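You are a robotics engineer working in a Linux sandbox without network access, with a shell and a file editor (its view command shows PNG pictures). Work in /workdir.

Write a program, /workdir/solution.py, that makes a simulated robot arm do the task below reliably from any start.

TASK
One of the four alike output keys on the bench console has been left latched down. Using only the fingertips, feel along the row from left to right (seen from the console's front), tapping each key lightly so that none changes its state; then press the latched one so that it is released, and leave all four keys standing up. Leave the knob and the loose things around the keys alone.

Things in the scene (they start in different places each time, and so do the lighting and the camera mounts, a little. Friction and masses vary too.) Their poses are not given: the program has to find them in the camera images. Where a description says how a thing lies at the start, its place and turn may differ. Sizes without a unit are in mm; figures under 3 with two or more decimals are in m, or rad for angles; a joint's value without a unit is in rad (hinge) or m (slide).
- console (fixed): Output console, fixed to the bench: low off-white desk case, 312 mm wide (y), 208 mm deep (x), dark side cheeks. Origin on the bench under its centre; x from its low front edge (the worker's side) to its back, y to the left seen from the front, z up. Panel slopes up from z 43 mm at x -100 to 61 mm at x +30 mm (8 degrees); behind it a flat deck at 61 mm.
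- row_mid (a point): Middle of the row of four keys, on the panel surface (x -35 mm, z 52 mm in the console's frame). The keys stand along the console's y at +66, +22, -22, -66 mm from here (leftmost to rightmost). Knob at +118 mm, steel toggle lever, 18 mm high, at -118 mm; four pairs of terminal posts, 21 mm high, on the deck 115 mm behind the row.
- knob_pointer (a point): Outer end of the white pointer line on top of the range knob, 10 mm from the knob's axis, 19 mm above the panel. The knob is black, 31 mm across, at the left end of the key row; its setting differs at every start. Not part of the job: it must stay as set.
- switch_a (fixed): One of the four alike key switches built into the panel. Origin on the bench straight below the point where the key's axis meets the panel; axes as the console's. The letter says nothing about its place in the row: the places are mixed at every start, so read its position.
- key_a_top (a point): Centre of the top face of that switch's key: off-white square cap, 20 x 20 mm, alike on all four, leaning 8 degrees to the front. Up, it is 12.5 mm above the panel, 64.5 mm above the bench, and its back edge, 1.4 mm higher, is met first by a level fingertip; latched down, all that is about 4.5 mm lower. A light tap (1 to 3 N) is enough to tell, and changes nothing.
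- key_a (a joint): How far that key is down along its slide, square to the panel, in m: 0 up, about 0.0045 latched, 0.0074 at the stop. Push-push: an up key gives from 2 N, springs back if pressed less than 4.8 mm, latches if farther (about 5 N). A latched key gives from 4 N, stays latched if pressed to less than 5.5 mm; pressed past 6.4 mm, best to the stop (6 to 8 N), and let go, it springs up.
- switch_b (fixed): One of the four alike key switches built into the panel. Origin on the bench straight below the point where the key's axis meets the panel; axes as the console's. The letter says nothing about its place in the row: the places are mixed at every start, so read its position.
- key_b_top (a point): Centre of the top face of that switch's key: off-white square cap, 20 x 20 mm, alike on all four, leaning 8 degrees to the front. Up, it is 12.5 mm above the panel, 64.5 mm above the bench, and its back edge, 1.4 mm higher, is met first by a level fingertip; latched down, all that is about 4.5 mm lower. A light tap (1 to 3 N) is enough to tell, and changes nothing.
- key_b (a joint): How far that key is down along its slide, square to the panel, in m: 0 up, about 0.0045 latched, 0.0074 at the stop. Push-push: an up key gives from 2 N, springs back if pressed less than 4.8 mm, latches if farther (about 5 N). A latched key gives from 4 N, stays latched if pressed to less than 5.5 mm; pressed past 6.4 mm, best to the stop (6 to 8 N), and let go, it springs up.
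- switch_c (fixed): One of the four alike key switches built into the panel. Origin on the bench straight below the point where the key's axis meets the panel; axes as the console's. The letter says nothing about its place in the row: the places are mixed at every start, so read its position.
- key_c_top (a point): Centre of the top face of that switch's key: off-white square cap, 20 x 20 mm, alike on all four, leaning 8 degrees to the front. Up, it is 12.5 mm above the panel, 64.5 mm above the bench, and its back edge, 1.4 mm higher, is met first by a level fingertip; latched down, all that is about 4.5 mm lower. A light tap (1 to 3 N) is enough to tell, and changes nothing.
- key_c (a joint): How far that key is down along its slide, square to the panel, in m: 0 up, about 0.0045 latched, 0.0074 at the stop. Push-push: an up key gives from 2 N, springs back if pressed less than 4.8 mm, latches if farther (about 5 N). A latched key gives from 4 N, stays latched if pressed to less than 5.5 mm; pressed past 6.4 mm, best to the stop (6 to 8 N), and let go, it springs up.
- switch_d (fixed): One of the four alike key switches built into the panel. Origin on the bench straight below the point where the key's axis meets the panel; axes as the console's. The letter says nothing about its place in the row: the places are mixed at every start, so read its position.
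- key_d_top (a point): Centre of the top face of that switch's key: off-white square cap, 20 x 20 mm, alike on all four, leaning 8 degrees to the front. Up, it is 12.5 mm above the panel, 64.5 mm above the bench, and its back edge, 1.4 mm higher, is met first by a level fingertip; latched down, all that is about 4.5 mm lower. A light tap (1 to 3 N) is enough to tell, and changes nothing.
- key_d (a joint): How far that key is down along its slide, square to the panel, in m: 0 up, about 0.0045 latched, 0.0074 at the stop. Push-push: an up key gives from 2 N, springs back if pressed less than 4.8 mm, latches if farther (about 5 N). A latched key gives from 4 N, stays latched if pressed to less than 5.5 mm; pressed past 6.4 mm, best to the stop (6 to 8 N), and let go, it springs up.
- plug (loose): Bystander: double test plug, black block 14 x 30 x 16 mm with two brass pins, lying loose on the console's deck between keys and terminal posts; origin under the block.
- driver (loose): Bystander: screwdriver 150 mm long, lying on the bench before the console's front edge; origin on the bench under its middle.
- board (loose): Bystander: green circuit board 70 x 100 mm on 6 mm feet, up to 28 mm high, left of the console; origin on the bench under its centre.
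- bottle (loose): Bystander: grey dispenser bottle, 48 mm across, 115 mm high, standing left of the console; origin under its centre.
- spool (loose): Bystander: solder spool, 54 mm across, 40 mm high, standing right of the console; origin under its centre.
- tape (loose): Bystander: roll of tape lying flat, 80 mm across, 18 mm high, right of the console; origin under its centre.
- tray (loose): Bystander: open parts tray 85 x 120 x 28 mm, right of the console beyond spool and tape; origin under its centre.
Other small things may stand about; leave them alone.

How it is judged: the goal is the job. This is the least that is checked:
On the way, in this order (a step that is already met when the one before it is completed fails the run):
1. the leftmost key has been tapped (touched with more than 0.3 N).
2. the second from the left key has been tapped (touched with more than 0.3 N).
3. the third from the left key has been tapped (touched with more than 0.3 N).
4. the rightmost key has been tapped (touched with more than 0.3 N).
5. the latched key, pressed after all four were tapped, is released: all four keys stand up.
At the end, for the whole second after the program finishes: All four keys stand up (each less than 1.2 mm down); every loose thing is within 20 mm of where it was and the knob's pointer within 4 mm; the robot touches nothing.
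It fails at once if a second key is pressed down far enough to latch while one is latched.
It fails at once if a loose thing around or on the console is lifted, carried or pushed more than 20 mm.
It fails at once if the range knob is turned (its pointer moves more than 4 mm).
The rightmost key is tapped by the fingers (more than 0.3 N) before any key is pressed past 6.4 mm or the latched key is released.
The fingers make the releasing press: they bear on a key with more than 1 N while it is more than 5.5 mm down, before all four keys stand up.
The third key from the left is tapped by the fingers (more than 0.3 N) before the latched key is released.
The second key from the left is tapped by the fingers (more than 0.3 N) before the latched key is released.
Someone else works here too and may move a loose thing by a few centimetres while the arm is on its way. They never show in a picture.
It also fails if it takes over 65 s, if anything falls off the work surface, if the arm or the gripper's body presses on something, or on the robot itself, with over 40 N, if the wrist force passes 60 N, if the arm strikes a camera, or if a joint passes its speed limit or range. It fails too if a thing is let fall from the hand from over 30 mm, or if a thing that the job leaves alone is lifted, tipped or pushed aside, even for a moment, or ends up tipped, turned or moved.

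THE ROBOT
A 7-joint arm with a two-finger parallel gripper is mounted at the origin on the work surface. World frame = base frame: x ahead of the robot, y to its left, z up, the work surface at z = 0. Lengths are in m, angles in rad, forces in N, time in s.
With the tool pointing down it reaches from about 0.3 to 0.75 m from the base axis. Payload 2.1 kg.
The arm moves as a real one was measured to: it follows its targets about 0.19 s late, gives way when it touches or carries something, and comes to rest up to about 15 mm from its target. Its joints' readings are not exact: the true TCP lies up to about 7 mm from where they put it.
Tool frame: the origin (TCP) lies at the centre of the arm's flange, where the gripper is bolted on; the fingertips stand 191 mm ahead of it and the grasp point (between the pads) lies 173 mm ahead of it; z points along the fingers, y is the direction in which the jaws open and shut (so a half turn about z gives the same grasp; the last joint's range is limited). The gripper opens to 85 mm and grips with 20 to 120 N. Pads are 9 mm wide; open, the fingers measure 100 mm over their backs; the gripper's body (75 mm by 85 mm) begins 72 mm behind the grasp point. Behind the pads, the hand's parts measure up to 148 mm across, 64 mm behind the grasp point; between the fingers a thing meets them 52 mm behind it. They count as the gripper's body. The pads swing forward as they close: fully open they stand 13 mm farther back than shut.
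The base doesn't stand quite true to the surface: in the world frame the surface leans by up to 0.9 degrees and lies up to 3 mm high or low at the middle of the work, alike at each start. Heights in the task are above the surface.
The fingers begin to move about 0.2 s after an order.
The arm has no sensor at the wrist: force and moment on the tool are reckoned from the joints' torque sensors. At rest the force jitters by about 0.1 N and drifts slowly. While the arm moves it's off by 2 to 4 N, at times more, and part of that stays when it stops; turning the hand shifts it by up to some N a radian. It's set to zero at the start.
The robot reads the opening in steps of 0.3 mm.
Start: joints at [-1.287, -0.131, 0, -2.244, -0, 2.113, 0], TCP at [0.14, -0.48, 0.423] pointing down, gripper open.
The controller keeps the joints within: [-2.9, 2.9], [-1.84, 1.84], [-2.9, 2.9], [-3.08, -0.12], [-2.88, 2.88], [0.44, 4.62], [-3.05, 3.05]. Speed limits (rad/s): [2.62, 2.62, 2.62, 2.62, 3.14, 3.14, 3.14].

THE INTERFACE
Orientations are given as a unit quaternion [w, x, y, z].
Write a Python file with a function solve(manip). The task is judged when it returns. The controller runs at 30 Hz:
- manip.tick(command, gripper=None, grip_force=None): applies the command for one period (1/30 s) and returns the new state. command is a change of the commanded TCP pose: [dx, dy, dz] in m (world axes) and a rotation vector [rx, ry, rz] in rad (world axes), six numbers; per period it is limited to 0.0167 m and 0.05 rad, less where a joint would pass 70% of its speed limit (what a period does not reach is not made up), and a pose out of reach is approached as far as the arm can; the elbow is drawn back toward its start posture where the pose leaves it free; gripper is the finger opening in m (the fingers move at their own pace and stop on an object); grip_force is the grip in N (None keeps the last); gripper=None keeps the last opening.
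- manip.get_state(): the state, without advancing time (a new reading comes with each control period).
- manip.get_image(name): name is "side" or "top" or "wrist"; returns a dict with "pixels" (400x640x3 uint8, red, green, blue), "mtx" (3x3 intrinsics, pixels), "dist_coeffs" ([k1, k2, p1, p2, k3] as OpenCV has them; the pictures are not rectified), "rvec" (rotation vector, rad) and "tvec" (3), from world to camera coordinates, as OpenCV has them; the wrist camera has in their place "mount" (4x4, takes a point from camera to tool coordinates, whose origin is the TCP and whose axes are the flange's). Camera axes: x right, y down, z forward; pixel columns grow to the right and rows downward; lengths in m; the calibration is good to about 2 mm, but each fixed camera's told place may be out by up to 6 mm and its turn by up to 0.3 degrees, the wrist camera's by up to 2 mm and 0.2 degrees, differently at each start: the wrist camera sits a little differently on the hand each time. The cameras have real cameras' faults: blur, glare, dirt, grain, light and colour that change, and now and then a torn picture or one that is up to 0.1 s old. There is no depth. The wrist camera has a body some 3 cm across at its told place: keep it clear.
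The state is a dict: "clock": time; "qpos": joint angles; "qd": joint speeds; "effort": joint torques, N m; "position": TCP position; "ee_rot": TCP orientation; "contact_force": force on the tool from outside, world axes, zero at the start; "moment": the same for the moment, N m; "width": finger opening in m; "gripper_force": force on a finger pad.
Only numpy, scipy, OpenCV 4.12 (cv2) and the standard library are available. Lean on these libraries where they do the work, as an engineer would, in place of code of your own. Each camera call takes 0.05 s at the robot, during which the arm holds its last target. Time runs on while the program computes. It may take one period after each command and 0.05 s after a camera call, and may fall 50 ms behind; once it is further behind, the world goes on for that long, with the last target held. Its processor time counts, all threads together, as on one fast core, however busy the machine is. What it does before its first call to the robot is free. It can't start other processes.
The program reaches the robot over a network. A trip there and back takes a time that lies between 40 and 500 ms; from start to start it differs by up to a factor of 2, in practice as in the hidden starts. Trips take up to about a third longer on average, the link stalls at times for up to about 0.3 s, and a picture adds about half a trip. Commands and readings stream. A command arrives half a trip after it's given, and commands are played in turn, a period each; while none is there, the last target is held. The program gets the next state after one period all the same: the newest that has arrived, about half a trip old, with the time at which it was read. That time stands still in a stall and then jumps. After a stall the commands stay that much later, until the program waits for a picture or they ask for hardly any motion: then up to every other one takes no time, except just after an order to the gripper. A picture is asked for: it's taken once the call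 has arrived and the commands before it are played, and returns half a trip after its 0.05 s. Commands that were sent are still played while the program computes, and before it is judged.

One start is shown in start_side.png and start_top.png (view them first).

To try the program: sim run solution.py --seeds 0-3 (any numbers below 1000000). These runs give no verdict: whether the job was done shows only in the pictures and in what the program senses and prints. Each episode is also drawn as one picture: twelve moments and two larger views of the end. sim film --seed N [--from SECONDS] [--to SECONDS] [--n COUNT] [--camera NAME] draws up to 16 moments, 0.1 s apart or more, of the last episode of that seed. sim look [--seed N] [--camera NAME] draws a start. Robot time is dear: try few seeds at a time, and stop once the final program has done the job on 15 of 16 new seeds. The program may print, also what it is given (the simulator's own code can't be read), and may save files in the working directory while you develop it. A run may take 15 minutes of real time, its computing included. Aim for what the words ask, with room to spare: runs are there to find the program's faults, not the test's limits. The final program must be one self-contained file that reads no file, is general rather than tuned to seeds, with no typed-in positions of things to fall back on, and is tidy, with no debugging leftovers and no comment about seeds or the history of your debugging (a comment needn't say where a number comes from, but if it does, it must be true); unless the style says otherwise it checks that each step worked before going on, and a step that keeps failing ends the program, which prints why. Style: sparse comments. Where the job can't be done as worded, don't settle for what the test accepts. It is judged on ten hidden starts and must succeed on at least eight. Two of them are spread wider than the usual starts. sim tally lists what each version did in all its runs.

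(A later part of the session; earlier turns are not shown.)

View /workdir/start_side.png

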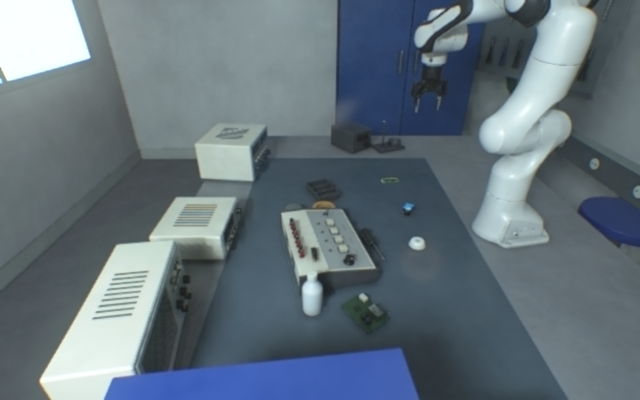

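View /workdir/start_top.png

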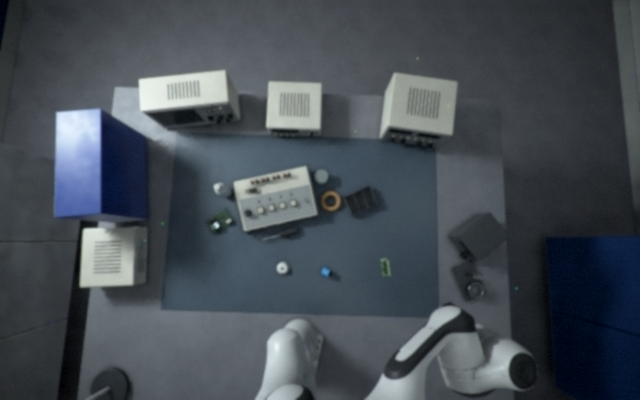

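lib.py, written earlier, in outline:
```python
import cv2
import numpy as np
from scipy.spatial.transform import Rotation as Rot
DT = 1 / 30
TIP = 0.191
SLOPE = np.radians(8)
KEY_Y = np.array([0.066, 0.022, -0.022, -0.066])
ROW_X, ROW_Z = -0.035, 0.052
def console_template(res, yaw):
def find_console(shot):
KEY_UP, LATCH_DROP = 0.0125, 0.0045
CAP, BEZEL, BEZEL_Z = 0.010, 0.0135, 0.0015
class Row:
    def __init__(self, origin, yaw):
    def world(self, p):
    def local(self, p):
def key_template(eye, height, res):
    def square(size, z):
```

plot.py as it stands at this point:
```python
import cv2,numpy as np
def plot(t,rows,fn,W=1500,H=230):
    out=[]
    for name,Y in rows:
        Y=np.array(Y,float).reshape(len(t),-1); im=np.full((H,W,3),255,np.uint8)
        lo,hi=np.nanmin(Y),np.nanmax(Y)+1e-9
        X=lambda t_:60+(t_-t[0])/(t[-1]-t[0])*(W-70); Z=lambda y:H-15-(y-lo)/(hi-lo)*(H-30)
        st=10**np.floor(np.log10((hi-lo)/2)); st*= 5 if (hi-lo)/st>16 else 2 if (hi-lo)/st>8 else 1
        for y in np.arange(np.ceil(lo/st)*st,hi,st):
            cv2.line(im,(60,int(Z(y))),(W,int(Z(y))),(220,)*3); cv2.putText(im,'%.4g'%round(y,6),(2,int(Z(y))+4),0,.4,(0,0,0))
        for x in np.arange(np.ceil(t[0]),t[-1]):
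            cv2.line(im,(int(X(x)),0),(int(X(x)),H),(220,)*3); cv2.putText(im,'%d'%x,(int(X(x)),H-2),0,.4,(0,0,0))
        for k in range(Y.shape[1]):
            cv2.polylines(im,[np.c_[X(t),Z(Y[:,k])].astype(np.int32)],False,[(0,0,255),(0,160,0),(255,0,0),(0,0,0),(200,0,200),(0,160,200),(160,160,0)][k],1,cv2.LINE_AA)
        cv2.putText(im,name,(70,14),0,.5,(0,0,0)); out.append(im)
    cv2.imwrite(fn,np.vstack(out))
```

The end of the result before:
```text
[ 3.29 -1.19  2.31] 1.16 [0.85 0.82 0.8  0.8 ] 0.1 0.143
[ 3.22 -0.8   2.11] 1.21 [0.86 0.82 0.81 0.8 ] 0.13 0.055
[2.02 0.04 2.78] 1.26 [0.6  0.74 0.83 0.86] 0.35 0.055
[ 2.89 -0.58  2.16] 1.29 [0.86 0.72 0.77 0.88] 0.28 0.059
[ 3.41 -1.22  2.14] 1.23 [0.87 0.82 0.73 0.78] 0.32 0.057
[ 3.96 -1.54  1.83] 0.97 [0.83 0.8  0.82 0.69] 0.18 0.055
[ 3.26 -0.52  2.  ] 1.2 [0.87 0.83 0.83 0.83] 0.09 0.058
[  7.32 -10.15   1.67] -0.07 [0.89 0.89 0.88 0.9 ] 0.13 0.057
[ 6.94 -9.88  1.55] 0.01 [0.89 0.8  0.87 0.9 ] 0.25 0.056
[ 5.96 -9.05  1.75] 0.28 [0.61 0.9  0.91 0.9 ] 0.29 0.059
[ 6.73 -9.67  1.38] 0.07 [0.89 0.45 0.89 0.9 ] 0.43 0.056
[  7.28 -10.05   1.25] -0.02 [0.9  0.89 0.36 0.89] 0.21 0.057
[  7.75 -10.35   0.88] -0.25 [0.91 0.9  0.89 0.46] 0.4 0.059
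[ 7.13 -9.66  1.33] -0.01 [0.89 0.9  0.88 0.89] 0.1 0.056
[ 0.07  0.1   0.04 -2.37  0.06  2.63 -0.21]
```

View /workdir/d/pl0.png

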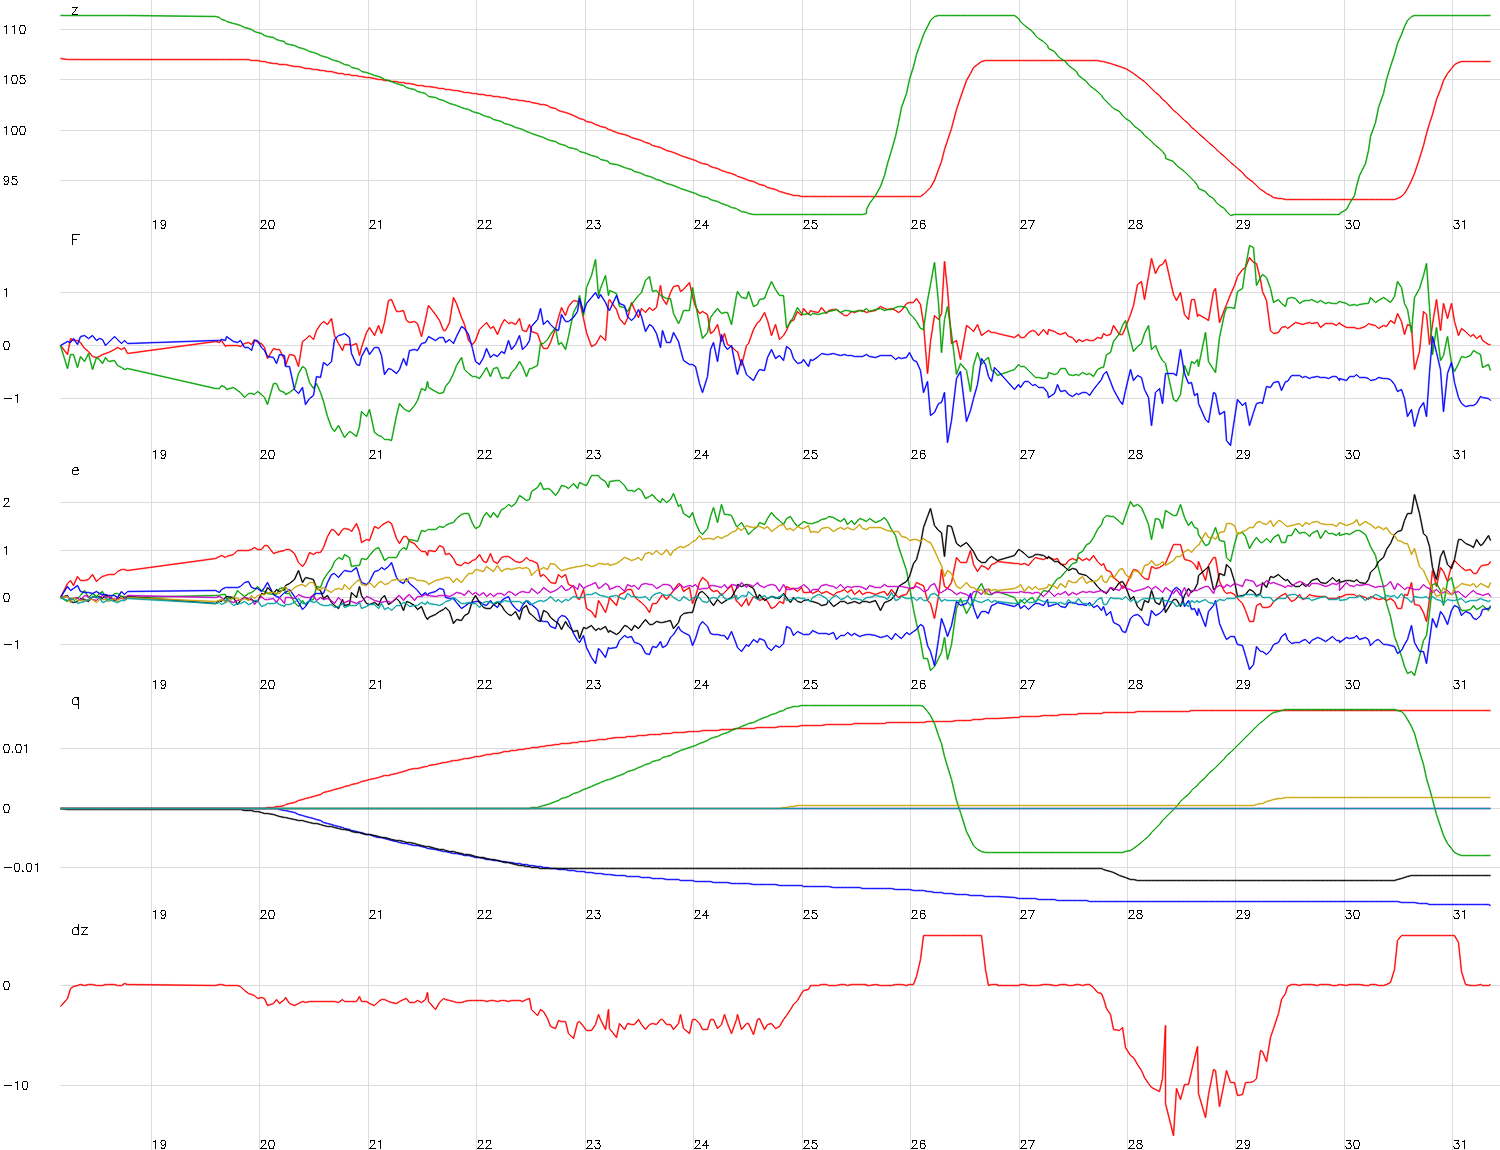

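```bash
cd /workdir; cat lib.py arm0.py > p2.py; cat >> p2.py <<'E'
def solve(m):
    np.set_printoptions(precision=2,suppress=True)
    a=Arm(m)
    sc,xy,yaw=find_console(a.shot('top'))
    row=Row(np.r_[xy,0]+Rot.from_euler('z',yaw).apply([ROW_X,0,ROW_Z]),yaw)
    a.step(gripper=0.0,grip_force=40)
    a.move(row.world([.015,0,.075]),row.hand,2.6);a.wait(.9)
    s=a.shot('wrist');R=a.rot()
    row,sc,mf=fit_row(s,a.state['position']+R.apply(s['mount'][:3,3]),R*Rot.from_matrix(s['mount'][:3,:3]),row);print(sc,mf)
    n=row.rot.apply([0,0,1]); off=np.zeros(2)
    for y in KEY_Y:
        a.tag='move';a.move(row.world([off[0],y+off[1],KEY_UP+.022]),row.hand,.9);a.wait(.3)
        a.tag='down';F=[];base=None
        for i in range(300):
            p=row.local(a.tip());c=row.local(a.ctip());F.append(a.state['contact_force']@n)
            far=p[2]>KEY_UP+.009
            if base is None and p[2]<KEY_UP+.003: base=np.mean(F[-30:])
            if base is not None and np.mean(F[-4:])-base>2.6: break
            if p[2]<KEY_UP-.009:break
            c[:2]+=1.2*DT*([0,y]-p[:2]);c[2]-=DT*(.012 if far else .004)
            a.step(row.world(c))
        off=c[:2]-[0,y];print(a.state['clock'],p*1e3,c*1e3,base)
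        a.tag='up';a.move(row.world([*c[:2],KEY_UP+.022]),row.hand,.5)
    a.move(row.world([.015,0,.075]),row.hand,1);a.wait(.9);a.shot('wrist')
    pickle.dump(dict(log=a.log,shots=a.shots,row=row.origin,yaw=row.yaw),open('d/p2_%d.pkl'%int(xy[0]*1000),'wb'))
E
sim run p2.py --seeds 0,5
cat > an3.py <<'E'
from lib import *
from plot import *
import pickle,glob,sys
for n,f in enumerate(sys.argv[1:]):
    d=pickle.load(open(f,'rb'));r=Row(d['row'],d['yaw']);L=d['log'];g=lambda k:np.array([l[k] for l in L])[130:-45]
    p=r.local(g('tip'))*1e3;c=r.local(g('ctip'))*1e3;F=r.rot.apply(g('contact_force'),inverse=True)
    ey=(p[:,1]+88)%44-22
    plot(g('clock'),[('z',np.clip(np.c_[p[:,2],c[:,2]],-30,30)),('Fz',F[:,2]),('Fxy',F[:,:2]-F[0,:2]),('xy',np.clip(np.c_[p[:,0],ey],-8,8)),('lag',np.clip(p[:,2]-c[:,2],-2,20)),('qd',np.clip(g('qd'),-.02,.02))],'d/pl%d.png'%n,W=1800,H=210)
E
python3 an3.py d/p2*
```

View /workdir/d/pl0.png

View /workdir/d/pl1.png

```text
seed 0: ran (32.77 s, 0.43 s of it while the program computed)
  peaks (forces smoothed over 0.04 s; joint_speed as a share of its limit): {'wrist_N': 4.26, 'joint_speed': 0.19}
  printed:
    [0.89 0.84 0.84 0.83] 0.00013964875998100784
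    9.9417 [ 0.02 66.07  8.27] [ 4.22 66.82  4.63] -0.8286095914835288
    16.35 [-2.15 21.6  12.11] [ 5.11 22.11  6.9 ] -0.18747177627956202
    23.0333 [ -0.65 -22.07  12.17] [  4.98 -21.46   5.97] -0.18170926826469688
    28.4167 [ -0.39 -65.85  13.43] [  5.49 -66.31   9.03] -0.9486132338649954
seed 5: ran (38.12 s, 0.42 s of it while the program computed)
  peaks (forces smoothed over 0.04 s; joint_speed as a share of its limit): {'wrist_N': 8.2, 'joint_speed': 0.31}
  printed:
    [0.91 0.87 0.85 0.84] 0.00016521747882367044
    9.5583 [-0.03 66.11 11.99] [ 3.93 70.88  5.7 ] -0.6019078526142608
    16.9917 [-1.59 21.19 13.35] [ 3.45 24.88  2.77] 2.070835248319006
    25.55 [ -1.79 -22.67   9.46] [  7.64 -17.76  -1.5 ] 2.1809152523553927
    34.125 [ -1.58 -66.53   9.99] [  5.54 -62.27  -1.23] 2.5351427198065437
seed 0 drawn, picture: /workdir/pics/film_5_0.png
seed 5 drawn, picture: /workdir/pics/film_5_5.png
2 run
```

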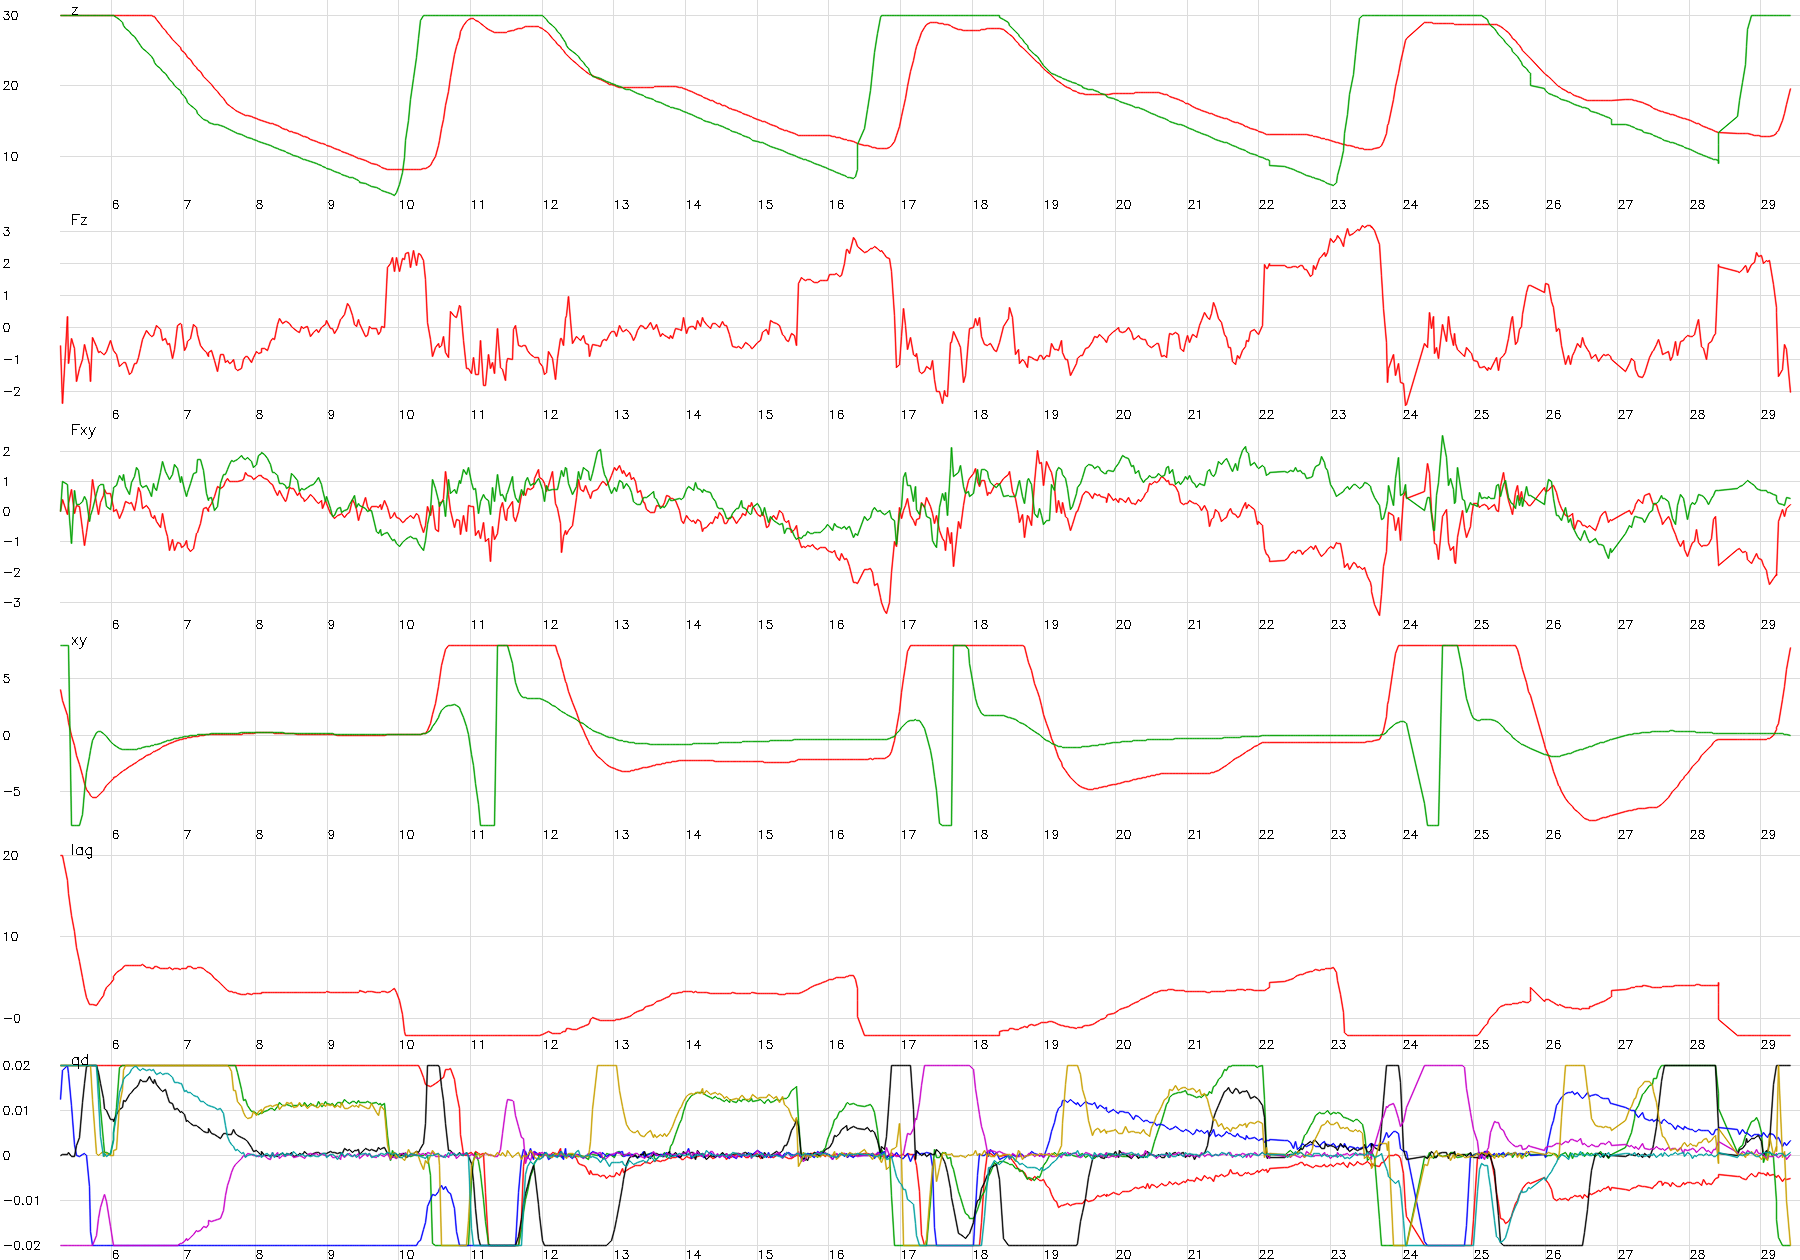

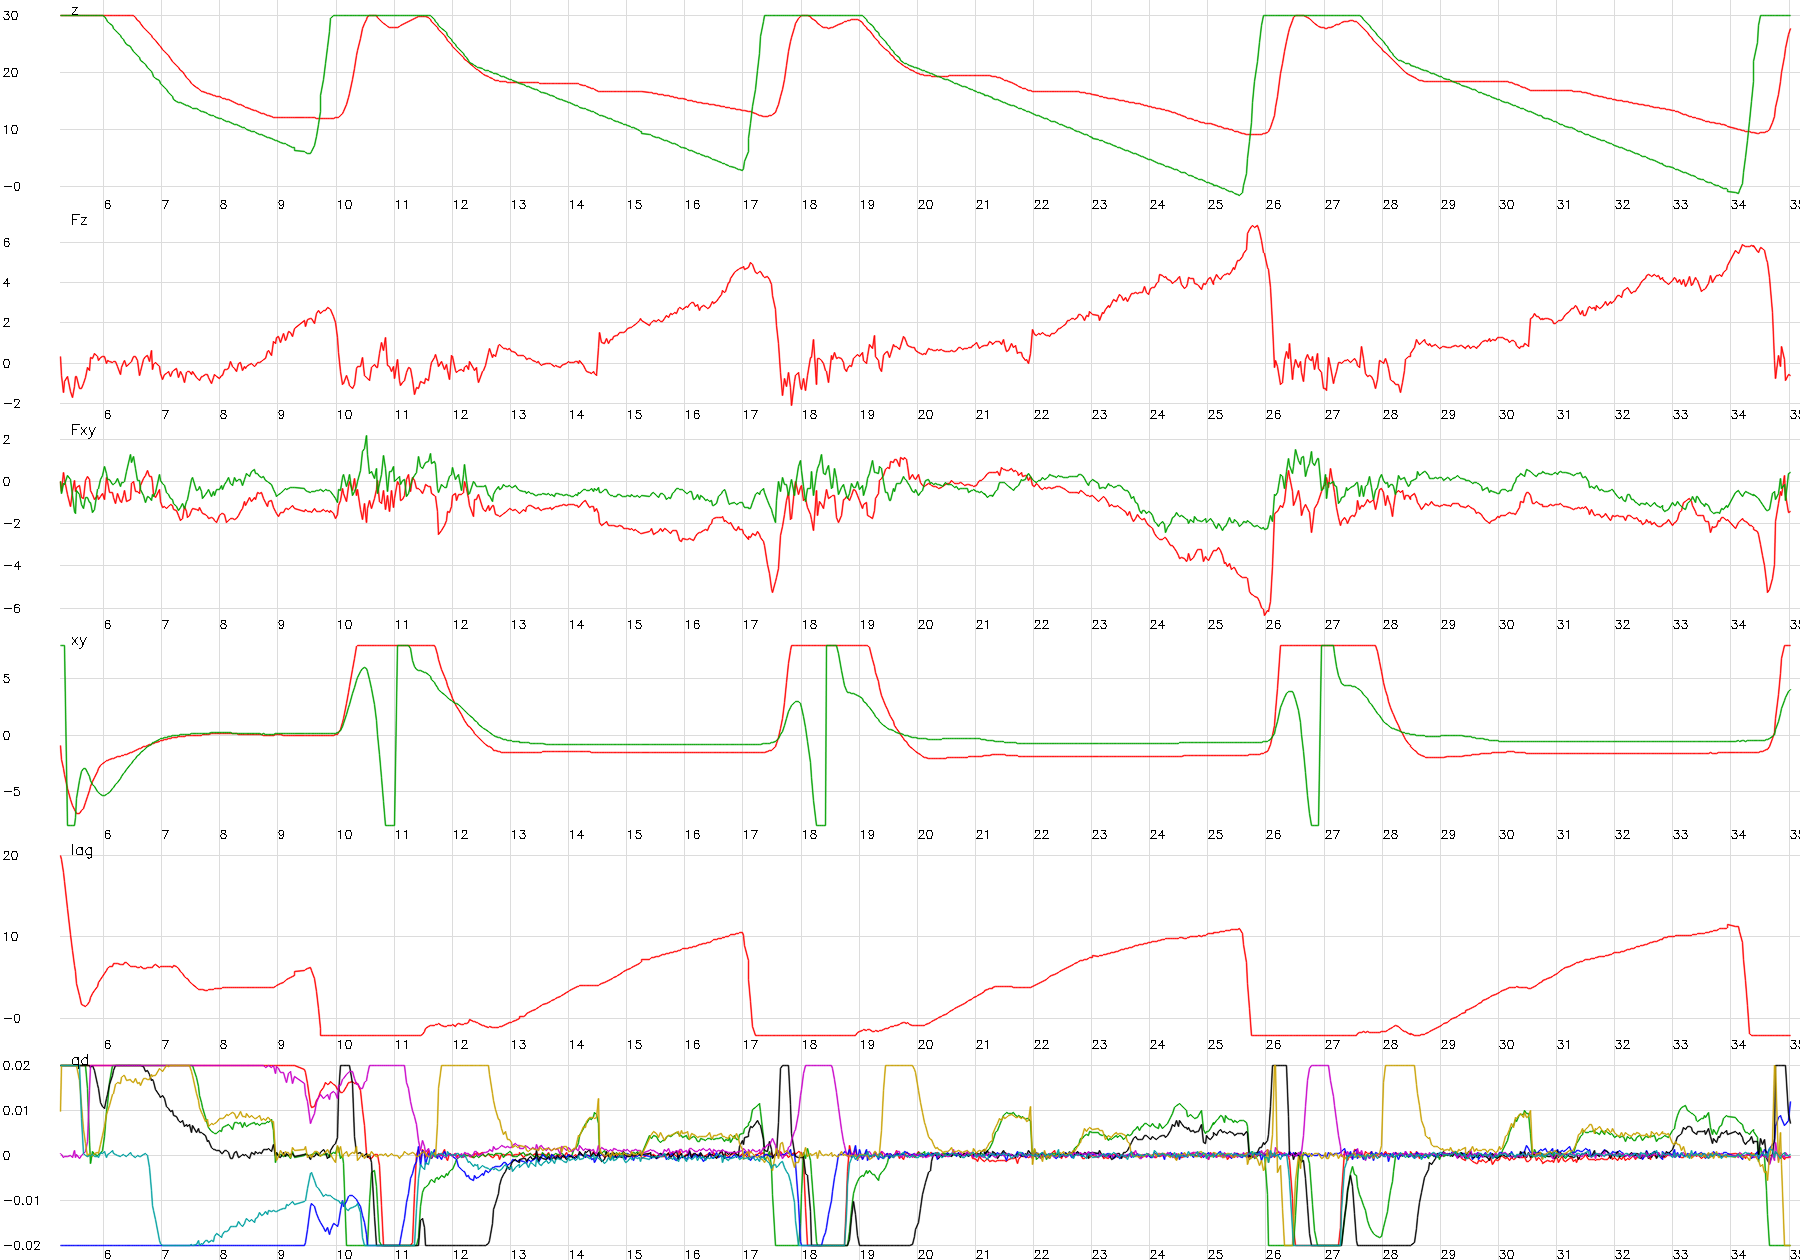

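```bash
cd /workdir; cat > solution.py <<'E'
"""Feel along the console's four keys, left to right, and release the one that is latched down.

The cameras only locate the row. Which key is latched is told by the height at which the shut fingertips meet it.
"""
import cv2
import numpy as np
from scipy import ndimage
from scipy.interpolate import BPoly
from scipy.spatial.transform import Rotation as Rot

DT = 1 / 30
TIP = np.array([0, 0, 0.191])
TIME_LIMIT = 65.0

SLOPE = np.radians(8)
ROW_MID = np.array([-0.035, 0, 0.052])
KEY_Y = np.array([0.066, 0.022, -0.022, -0.066])
KEY_UP, LATCH_DROP, KEY_STOP = 0.0125, 0.0045, 0.0074
CAP_HALF, BEZEL_HALF, BEZEL_Z = 0.010, 0.0135, 0.0015

VIEWS = np.array([[0.02, 0, 0.075], [0.04, 0.02, 0.085], [0.01, -0.02, 0.1]])
HOVER = 0.058
SEEN_MARGIN, FELT_MARGIN = 0.010, 0.004
FAST, CREEP, PRESS_SPEED = 0.04, 0.004, 0.008
AIM_TOLERANCE = 0.004
HEIGHT_TOLERANCE = 0.0015


class Failure(Exception):
    pass


class Row:
    """Frame on the panel at the middle of the keys: x up the slope, y to the left, z along the keys' slides."""

    def __init__(self, origin, yaw):
        self.origin, self.yaw = origin, yaw
        self.rot = Rot.from_euler("ZY", [yaw, -SLOPE])
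        self.normal = self.rot.apply([0, 0, 1])
        self.hand = self.rot * Rot.from_euler("x", np.pi)

    def world(self, point):
        return self.origin + self.rot.apply(point)

    def local(self, point):
        return self.rot.apply(point - self.origin, inverse=True)


class Arm:
    """Commands the pose of the fingertips and keeps track of what was commanded."""

    def __init__(self, manip):
        self.manip = manip
        self.state = manip.get_state()
        self.target, self.target_rot = self.tip, self.rot

    @property
    def rot(self):
        return Rot.from_quat(np.roll(self.state["ee_rot"], -1))

    @property
    def tip(self):
        return self.state["position"] + self.rot.apply(TIP)

    def step(self, tip, rot, **gripper):
        shift = tip - rot.apply(TIP) - (self.target - self.target_rot.apply(TIP))
        turn = (rot * self.target_rot.inv()).as_rotvec()
        self.state = self.manip.tick(np.r_[shift, turn], **gripper)
        self.target, self.target_rot = tip, rot

    def move(self, points, rot, seconds):
        """Follow the Bezier curve from the present target by way of the given control points."""
        curve = BPoly(np.vstack([self.target, points])[:, None], [0, 1])
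        start = self.target_rot
        turn = (rot * start.inv()).as_rotvec()
        for t in np.linspace(0, 1, round(seconds / DT) + 1)[1:]:
            s = t * t * (3 - 2 * t)
            self.step(curve(s), Rot.from_rotvec(s * turn) * start)

    def hold(self, seconds, **gripper):
        for _ in range(round(seconds / DT)):
            self.step(self.target, self.target_rot, **gripper)

    def settle(self):
        self.hold(0.4)
        for _ in range(10):
            tip, clock = self.tip, self.state["clock"]
            self.hold(0.2)
            if self.state["clock"] > clock + 0.1 and np.linalg.norm(self.tip - tip) < 0.0003:
                return


def console_template(yaw, res):
    """Rough plan view of the console on the dark bench, and its mask."""
    u = np.arange(-int(0.215 / res), int(0.215 / res) + 1) * res
    x = np.cos(yaw) * u[:, None] + np.sin(yaw) * u
    y = -np.sin(yaw) * u[:, None] + np.cos(yaw) * u
    behind_row = x - ROW_MID[0]
    img = np.full(x.shape, 0.3, np.float32)
    img[(abs(x) < 0.102) & (abs(y) < 0.152)] = 0.9
    img[(x > -0.092) & (x < 0.024) & (abs(y) < 0.143)] = 0.72
    img[np.hypot(behind_row, y - 0.118) < 0.017] = 0.1
    for key_y in KEY_Y:
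        img[(abs(behind_row) < CAP_HALF) & (abs(y - key_y) < CAP_HALF)] = 1.0
        img[(abs(behind_row - 0.115) < 0.007) & (abs(y - key_y) < 0.016)] = 0.25
    mask = (abs(x) < 0.124) & (abs(y) < 0.172)
    return cv2.GaussianBlur(img, (0, 0), 1.0), mask.astype(np.float32)


def match_console(shot):
    """Coarse pose of the row from a fixed camera, and how well the console matched."""
    res = 0.004
    grid = np.stack(np.meshgrid(np.arange(0.1, 1.05, res), np.arange(-0.6, 0.6, res), ROW_MID[2], indexing="ij"), -1)
    uv = cv2.projectPoints(grid.reshape(-1, 3), shot["rvec"], shot["tvec"], shot["mtx"], shot["dist_coeffs"])[0]
    uv = uv.reshape(*grid.shape[:2], 2).astype(np.float32)
    grey = cv2.cvtColor(shot["pixels"], cv2.COLOR_RGB2GRAY).astype(np.float32) / 255
    plan = cv2.remap(grey, uv, None, cv2.INTER_LINEAR, borderMode=cv2.BORDER_REPLICATE)
    matches = []
    for yaw in np.radians(np.arange(-60, 61, 3)):
        template, mask = console_template(yaw, res)
        scores = cv2.matchTemplate(plan, template, cv2.TM_CCOEFF_NORMED, mask=mask)
        _, score, _, (j, i) = cv2.minMaxLoc(np.nan_to_num(scores, posinf=0, neginf=0))
        x, y, _ = grid[i + len(template) // 2, j + len(template) // 2, 0]
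        matches.append((Row(Rot.from_euler("z", yaw).apply(ROW_MID) + [x, y, 0], yaw), score))
    return max(matches, key=lambda match: match[1])


def key_template(eye, height, res):
    """A cap of the given height in its dark bezel, as seen from eye and projected on the bezel's plane."""
    fine = 4
    size = (2 * int(0.017 / res) + 1) * fine

    def square(half, z):
        corners = half * np.array([[1, 1], [1, -1], [-1, -1], [-1, 1]])
        seen = eye[:2] + (corners - eye[:2]) * (eye[2] - BEZEL_Z) / (eye[2] - z)
        return np.round(seen[:, ::-1] / res * fine + (size - 1) / 2).astype(np.int32)

    img = np.full((size, size), 0.7, np.float32)
    top = square(CAP_HALF, height)
    cv2.fillConvexPoly(img, square(BEZEL_HALF, BEZEL_Z), 0.15)
    cv2.fillConvexPoly(img, cv2.convexHull(np.vstack([square(CAP_HALF, BEZEL_Z), top])), 0.5)
    cv2.fillConvexPoly(img, top, 1.0)
    img = cv2.resize(img, None, fx=1 / fine, fy=1 / fine, interpolation=cv2.INTER_AREA)
    return cv2.GaussianBlur(img, (0, 0), 1.2)


def match_keys(grey, mtx, cam_pos, cam_rot, row):
    """Where the four bezels appear in the plane of the supposed row, and the worst of their scores."""
    res, search, slack = 0.0005, 80, 12
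    half = np.array([120, 260])
    corner = row.world([*(-half * res), BEZEL_Z])
    axes = np.vstack([row.rot.apply([[0, res, 0], [res, 0, 0]]), corner - cam_pos])
    warp = mtx @ cam_rot.apply(axes, inverse=True).T
    plan = cv2.warpPerspective(grey, warp, (2 * half[::-1] + 1).tolist(), flags=cv2.INTER_LINEAR | cv2.WARP_INVERSE_MAP)
    maps = []
    for y in KEY_Y:
        eye = row.local(cam_pos) - [0, y, 0]
        templates = [key_template(eye, height, res) for height in (KEY_UP, KEY_UP - LATCH_DROP)]
        scores = np.maximum(*[cv2.matchTemplate(plan, t, cv2.TM_CCOEFF_NORMED) for t in templates])
        i, j = np.array(scores.shape) // 2 + [0, round(y / res)]
        maps.append(scores[i - search:i + search + 1, j - search:j + search + 1])
    # First the row as a whole, then each key within the slack.
    width = 2 * slack + 1
    whole = sum(ndimage.maximum_filter(m, width) + 0.2 * m for m in maps)[slack:-slack, slack:-slack]
    i, j = ndimage.maximum_position(whole)
    windows = [m[i:i + width, j:j + width] for m in maps]
    peaks = np.array([ndimage.center_of_mass(np.maximum(w - w.max() + 0.05, 0)) for w in windows])
    return (peaks + [i, j] - search) * res + np.outer(KEY_Y, [0, 1]), min(w.max() for w in windows)


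def refine_row(arm, row):
    """Pose of the row from one wrist picture, or None if the four keys are not clearly seen."""
    shot = arm.manip.get_image("wrist")
    arm.hold(DT)
    cam_pos = arm.state["position"] + arm.rot.apply(shot["mount"][:3, 3])
    cam_rot = arm.rot * Rot.from_matrix(shot["mount"][:3, :3])
    grey = cv2.cvtColor(shot["pixels"], cv2.COLOR_RGB2GRAY).astype(np.float32)
    grey = cv2.undistort(grey, shot["mtx"], shot["dist_coeffs"])
    for _ in range(3):
        found, score = match_keys(grey, shot["mtx"], cam_pos, cam_rot, row)
        along, mid = np.polyfit(KEY_Y, found, 1)
        # The apparent pitch of the keys gives their distance.
        centre = cam_pos + (row.world([*mid, BEZEL_Z]) - cam_pos) / np.hypot(*along)
        row = Row(centre - BEZEL_Z * row.normal, row.yaw - np.arctan2(*along))
    misfit = np.abs(found - mid - np.outer(KEY_Y, along)).max()
    plausible = abs(row.origin[2] - ROW_MID[2]) < 0.02
    return row if score > 0.55 and misfit < 0.001 and plausible else None


def find_console(arm):
    for camera in ("top", "top", "side", "top", "side"):
        row, score = match_console(arm.manip.get_image(camera))
        if score > 0.65:
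            return row
    raise Failure("the console was not found in the fixed cameras' pictures")


def find_row(arm):
    """Bring the shut hand over the console and look until two wrist pictures agree."""
    arm.hold(DT, gripper=0.0, grip_force=30)
    rough = find_console(arm)
    fits = []
    for view in rough.world(VIEWS):
        seconds = 1.0 + 3.0 * np.linalg.norm(view - arm.target)
        arm.move([view + [0, 0, 0.1], view], rough.hand, seconds)
        arm.settle()
        if arm.state["width"] > 0.003:
            raise Failure("the fingers did not shut")
        for _ in range(3):
            row = refine_row(arm, rough)
            if row is None:
                continue
            for other in fits:
                if np.linalg.norm(row.origin - other.origin) < 0.002 and abs(row.yaw - other.yaw) < 0.015:
                    return Row((row.origin + other.origin) / 2, (row.yaw + other.yaw) / 2)
            fits.append(row)
    raise Failure("the four keys were not found in the wrist camera's pictures")


def felt_contact(track):
    """Height of contact and the force reading before it, or None, from the (time, height, lag, force) of a creep.

    The force reading alone wanders too much for a light tap, so the tip must also be held back.
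    """
    time, height, lag, force = np.array(track).T
    if time[-1] - time[0] < 0.5:
        return None
    # The contact is where the tip has dwelt longest.
    dwell = (abs(height[:, None] - height) < 0.0001) @ np.minimum(np.gradient(time), 2 * DT)
    level = height[dwell.argmax()]
    arrived = max(np.argmax(height < level + 0.0002), 1)
    unloaded = np.mean(force[max(arrived - 8, 0):arrived])
    load = np.mean(force[-4:]) - unloaded
    still_for = time[-1] - time[np.argmax(height < height[-1] + 0.00015)]
    held_back = lag[-1] - lag.min()
    overload = np.mean(force[-4:]) - np.median(force[:15])
    if (still_for > 0.3 and load > 0.7) or (held_back > 0.0018 and load > 1.5) or held_back > 0.004 or overload > 4:
        return level, unloaded
    return None


class Finger:
    """Taps and presses keys, working in the row's frame."""

    def __init__(self, arm, row):
        self.arm, self.row = arm, row
        # What is added to a target so that the tip, moving down, arrives there in spite of joint friction.
        self.bias = self.target - self.tip

    @property
    def tip(self):
        return self.row.local(self.arm.tip)

    @property
    def target(self):
        return self.row.local(self.arm.target)

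    @property
    def force(self):
        return self.arm.state["contact_force"] @ self.row.normal

    def advance(self, velocity):
        if self.arm.state["clock"] > TIME_LIMIT - 3:
            raise Failure("out of time")
        self.arm.step(self.row.world(self.target + DT * np.array(velocity)), self.row.hand)

    def lift(self):
        """Unload at once, then rise. Friction throws a rising tip away from the base, so draw it in a little."""
        if self.target[2] < HOVER - 0.01:
            self.arm.step(self.row.world(self.target + [-0.002, 0, 0.004]), self.row.hand)
            x, y, _ = self.target
            self.arm.move(self.row.world([x - 0.006, y, HOVER]), self.row.hand, 0.5)

    def approach(self, key, height):
        """Come down to the given height over the middle of the key."""
        aim = np.array([0, KEY_Y[key]])
        for _ in range(3):
            hover = np.r_[aim, HOVER] + self.bias
            self.arm.move(self.row.world(hover), self.row.hand, 0.4 + 5 * np.linalg.norm(hover - self.target))
            while (left := min(self.target[2] - self.bias[2], self.tip[2]) - height) > 0:
                speed = min(CREEP + 1.3 * left, FAST)
                steer = np.zeros(2)
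                # Steer once the joints have turned round, and too gently to turn them again: the tip would stall.
                if self.tip[2] < HOVER - 0.015:
                    steer = np.clip(aim - self.tip[:2], -0.4 * speed, 0.4 * speed)
                self.advance([*steer, -speed])
            miss = aim - self.tip[:2]
            self.bias[:2] = self.target[:2] - aim
            if np.abs(miss).max() < AIM_TOLERANCE:
                return
            self.bias[:2] += miss / 2
            self.lift()
        raise Failure(f"could not centre the fingertips over key {key + 1}")

    def touch(self, key, start):
        """Creep down from the start height until the key is felt."""
        self.approach(key, start)
        track = []
        while self.tip[2] > KEY_UP - LATCH_DROP - SEEN_MARGIN:
            self.advance([0, 0, -CREEP])
            clock, height = self.arm.state["clock"], self.tip[2]
            if not track or clock > track[-1][0]:
                track.append((clock, height, height - self.target[2], self.force))
                if contact := felt_contact(track):
                    return contact
        raise Failure(f"felt nothing where key {key + 1} should be")

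    def tap(self, key, start):
        height, _ = self.touch(key, start)
        self.lift()
        return height

    def press(self, key, start):
        """Push a latched key to its stop and let go."""
        height, unloaded = self.touch(key, start)
        while self.target[2] > height - 0.035:
            depth, load = LATCH_DROP + height - self.tip[2], self.force - unloaded
            if (depth > KEY_STOP - 0.0004 and load > 6) or load > 13:
                break
            self.advance([0, 0, -PRESS_SPEED])
        self.lift()


def feel_row(finger):
    """Tap the keys from left to right; return the latched one and the height of its top."""
    for _ in range(2):
        heights, start = [], KEY_UP + SEEN_MARGIN
        for key in range(len(KEY_Y)):
            heights.append(finger.tap(key, start))
            start = max(heights) + FELT_MARGIN + (LATCH_DROP if key == 0 else 0)
        print("key tops felt at", np.round(1000 * np.array(heights), 1), "mm")
        latched = int(np.argmin(heights))
        raised = np.array(heights)
        raised[latched] += LATCH_DROP
        if np.abs(raised - raised.mean()).max() < HEIGHT_TOLERANCE:
            return latched, heights[latched]
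    raise Failure("the taps did not show exactly one latched key")


def release(finger, key, height):
    for _ in range(3):
        finger.press(key, height + FELT_MARGIN)
        rise = finger.tap(key, height + LATCH_DROP + FELT_MARGIN) - height
        if abs(rise - LATCH_DROP) < HEIGHT_TOLERANCE:
            print(f"key {key + 1} from the left is released: it stands {1000 * rise:.1f} mm higher")
            return
        if abs(rise) > HEIGHT_TOLERANCE:
            raise Failure(f"key {key + 1} feels neither up nor latched after the press")
    raise Failure(f"key {key + 1} stays latched")


def solve(manip):
    arm = Arm(manip)
    try:
        finger = Finger(arm, find_row(arm))
        try:
            release(finger, *feel_row(finger))
        finally:
            finger.lift()
            arm.settle()
    except Failure as failure:
        print("stopped:", failure)
E
cat > wrap.py <<'E'

import pickle,time as _t
_solve=solve; _D=dict(log=[],shots=[],ev=[],fit=[])
_step=Arm.step
def _s(self,tip,rot,**g):
    _step(self,tip,rot,**g); _D['log'].append(dict(self.state,ctip=tip,tip=self.tip))
Arm.step=_s
_touch=Finger.touch; _app=Finger.approach
def _a(self,key,h):
    _app(self,key,h); self.i0=len(_D['log'])
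Finger.approach=_a
def _tt(self,key,start):
    _D['row'],_D['yaw']=self.row.origin,self.row.yaw
    r=_touch(self,key,start); _D['ev'].append((key,self.i0,len(_D['log']),*r,self.bias.copy())); return r
Finger.touch=_tt
_mk=match_keys;_mc=match_console
def match_keys(*a):
    r=_mk(*a);_D['fit'].append(round(float(r[1]),2));_D['grey']=a[0].astype(np.uint8);return r
def match_console(s):
    r=_mc(s);_D['fit'].append(round(float(r[1]),2));_D['rough']=r[0].origin;return r
def solve(m):
    _solve(m)
    pickle.dump(_D,open('d/r_%d.pkl'%int(_D['rough'][0]*1e6+_D['rough'][1]*1e4),'wb'))
    np.set_printoptions(precision=1,suppress=True)
    print('file',int(_D['rough'][0]*1e6+_D['rough'][1]*1e4),'fit',_D['fit'][::3])
    r=Row(_D['row'],_D['yaw']);L=_D['log'];p=r.local(np.array([l['tip'] for l in L]))*1e3;F=np.array([l['contact_force'] for l in L])@r.normal
    print('row',r.origin*1e3,round(np.degrees(r.yaw)),'rough',r.local(_D['rough'])*1e3)
    for n,(k,i0,i,h,u,b) in enumerate(_D['ev']):
        e=_D['ev'][n+1][1]-40 if n+1<len(_D['ev']) else len(L)
        j=i+p[i:e,2].argmin();on=np.arange(i-1,e)[p[i-1:e,2]<h*1e3+.2]
        print('k%d t%.1f creep%.1fs h%.1f xy'%(k+1,L[i]['clock'],(i-i0)/30,h*1e3),p[i,:2]-[0,KEY_Y[k]*1e3],'depth%.1f F%.1f slip%.1f'%(h*1e3-p[j,2],F[on].max()-u,np.abs(p[on,:2]-p[i,:2]).max()),'bias',b*1e3)
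E
cat solution.py wrap.py > dev.py; sim run dev.py --seeds 1,2,5
python3 -c "
from solution import *
import pickle,glob
d=pickle.load(open(glob.glob('d/p0*')[0],'rb'))
for c in ('top','side'):
    r,s=match_console(d[c]);print(r.origin,r.yaw,s)
"; python3 an3.py d/r_*
```

View /workdir/d/pl0.png

```text
seed 1: ran (46.38 s, 0.33 s of it while the program computed)
  peaks (forces smoothed over 0.04 s; joint_speed as a share of its limit): {'wrist_N': 8.72, 'joint_speed': 0.26}
  printed:
    key tops felt at [12.4 12.5 12.8  8.4] mm
    key 4 from the left is released: it stands 4.6 mm higher
    file 542822 fit [0.86, 0.88, 0.88]
    row [551.5  55.2  54.5] 15 rough [-7.3  9.8 -1.5]
    k1 t12.0 creep3.8s h12.4 xy [ 0.7 -1.9] depth0.0 F1.8 slip0.1 bias [ 0.6 -0.5  0.4]
    k2 t18.6 creep3.4s h12.5 xy [-0.2  0.6] depth0.0 F2.6 slip0.1 bias [4.6 1.9 0.4]
    k3 t24.1 creep2.2s h12.8 xy [0.4 0.7] depth0.1 F1.7 slip0.1 bias [5.1 0.7 0.4]
    k4 t30.9 creep3.5s h8.4 xy [0.5 0.7] depth0.1 F2.1 slip0.1 bias [5.3 0.1 0.4]
    k4 t36.4 creep2.4s h8.3 xy [-0.1  0.3] depth3.0 F7.2 slip0.3 bias [3.6 0.6 0.4]
    k4 t43.2 creep2.3s h13.0 xy [-1.2  0.2] depth0.0 F2.0 slip0.1 bias [3.6 0.9 0.4]
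seed 2: ran (41.05 s, 0.34 s of it while the program computed)
  peaks (forces smoothed over 0.04 s; joint_speed as a share of its limit): {'wrist_N': 9.92, 'joint_speed': 0.2}
  printed:
    key tops felt at [13.7 13.8 14.1  9.6] mm
    key 4 from the left is released: it stands 4.7 mm higher
    file 457003 fit [0.91, 0.88, 0.88]
    row [ 458.8 -121.1   54.3] -15 rough [-1.4  1.9 -2.1]
    k1 t10.2 creep2.9s h13.7 xy [-2.4 -0.4] depth0.4 F2.1 slip0.3 bias [ 0.2 -0.8 -2.2]
    k2 t16.0 creep2.7s h13.8 xy [-1.7  0. ] depth0.3 F2.4 slip0.2 bias [ 0.9 -0.4 -2.2]
    k3 t20.9 creep1.6s h14.1 xy [-0.2  0.2] depth0.4 F2.4 slip0.4 bias [ 3.9 -0.4 -2.2]
    k4 t26.9 creep2.8s h9.6 xy [0.4 0.2] depth0.1 F2.4 slip0.2 bias [ 4.4 -1.  -2.2]
    k4 t31.8 creep1.8s h9.6 xy [0. 0.] depth3.1 F10.2 slip0.3 bias [ 2.7 -1.1 -2.2]
    k4 t37.9 creep1.8s h14.2 xy [-1.  -0.4] depth0.6 F2.7 slip0.2 bias [ 2.1 -0.2 -2.2]
seed 5: ran (54.48 s, 0.33 s of it while the program computed)
  peaks (forces smoothed over 0.04 s; joint_speed as a share of its limit): {'wrist_N': 8.77, 'joint_speed': 0.28}
  printed:
    key tops felt at [11.8 16.4 16.5 16.6] mm
    key 1 from the left is released: it stands 4.6 mm higher
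    file 626725 fit [0.88, 0.84, 0.84]
    row [629.5 133.9  50.3] -8 rough [-3.2 -5.   2.1]
    k1 t15.1 creep5.2s h11.8 xy [-0.8 -0. ] depth0.1 F2.6 slip0.3 bias [3.2 4.8 4.9]
    k2 t21.8 creep3.5s h16.4 xy [0.8 1.2] depth0.0 F1.5 slip0.0 bias [0.5 2.9 4.9]
    k3 t28.5 creep3.5s h16.5 xy [-0.8  0.3] depth0.1 F1.6 slip0.1 bias [-0.2  2.7  4.9]
    k4 t35.2 creep3.5s h16.6 xy [-2.1  0.4] depth0.1 F2.0 slip0.1 bias [0.1 2.8 4.9]
    k1 t42.6 creep3.7s h11.8 xy [-1.5 -1.1] depth3.1 F7.5 slip1.0 bias [3.5 2.  4.9]
    k1 t51.3 creep4.1s h16.4 xy [-1.4 -0.5] depth0.7 F1.5 slip0.4 bias [3.  1.6 4.9]
seed 1 drawn, picture: /workdir/pics/film_8_1.png
seed 2 drawn, picture: /workdir/pics/film_8_2.png
seed 5 drawn, picture: /workdir/pics/film_8_5.png
3 run
[ 0.46271302 -0.06918441  0.052     ] -0.3141592653589793 0.8785557150840759
[ 0.4541926  -0.07894133  0.052     ] -0.2617993877991494 0.7246281504631042
```

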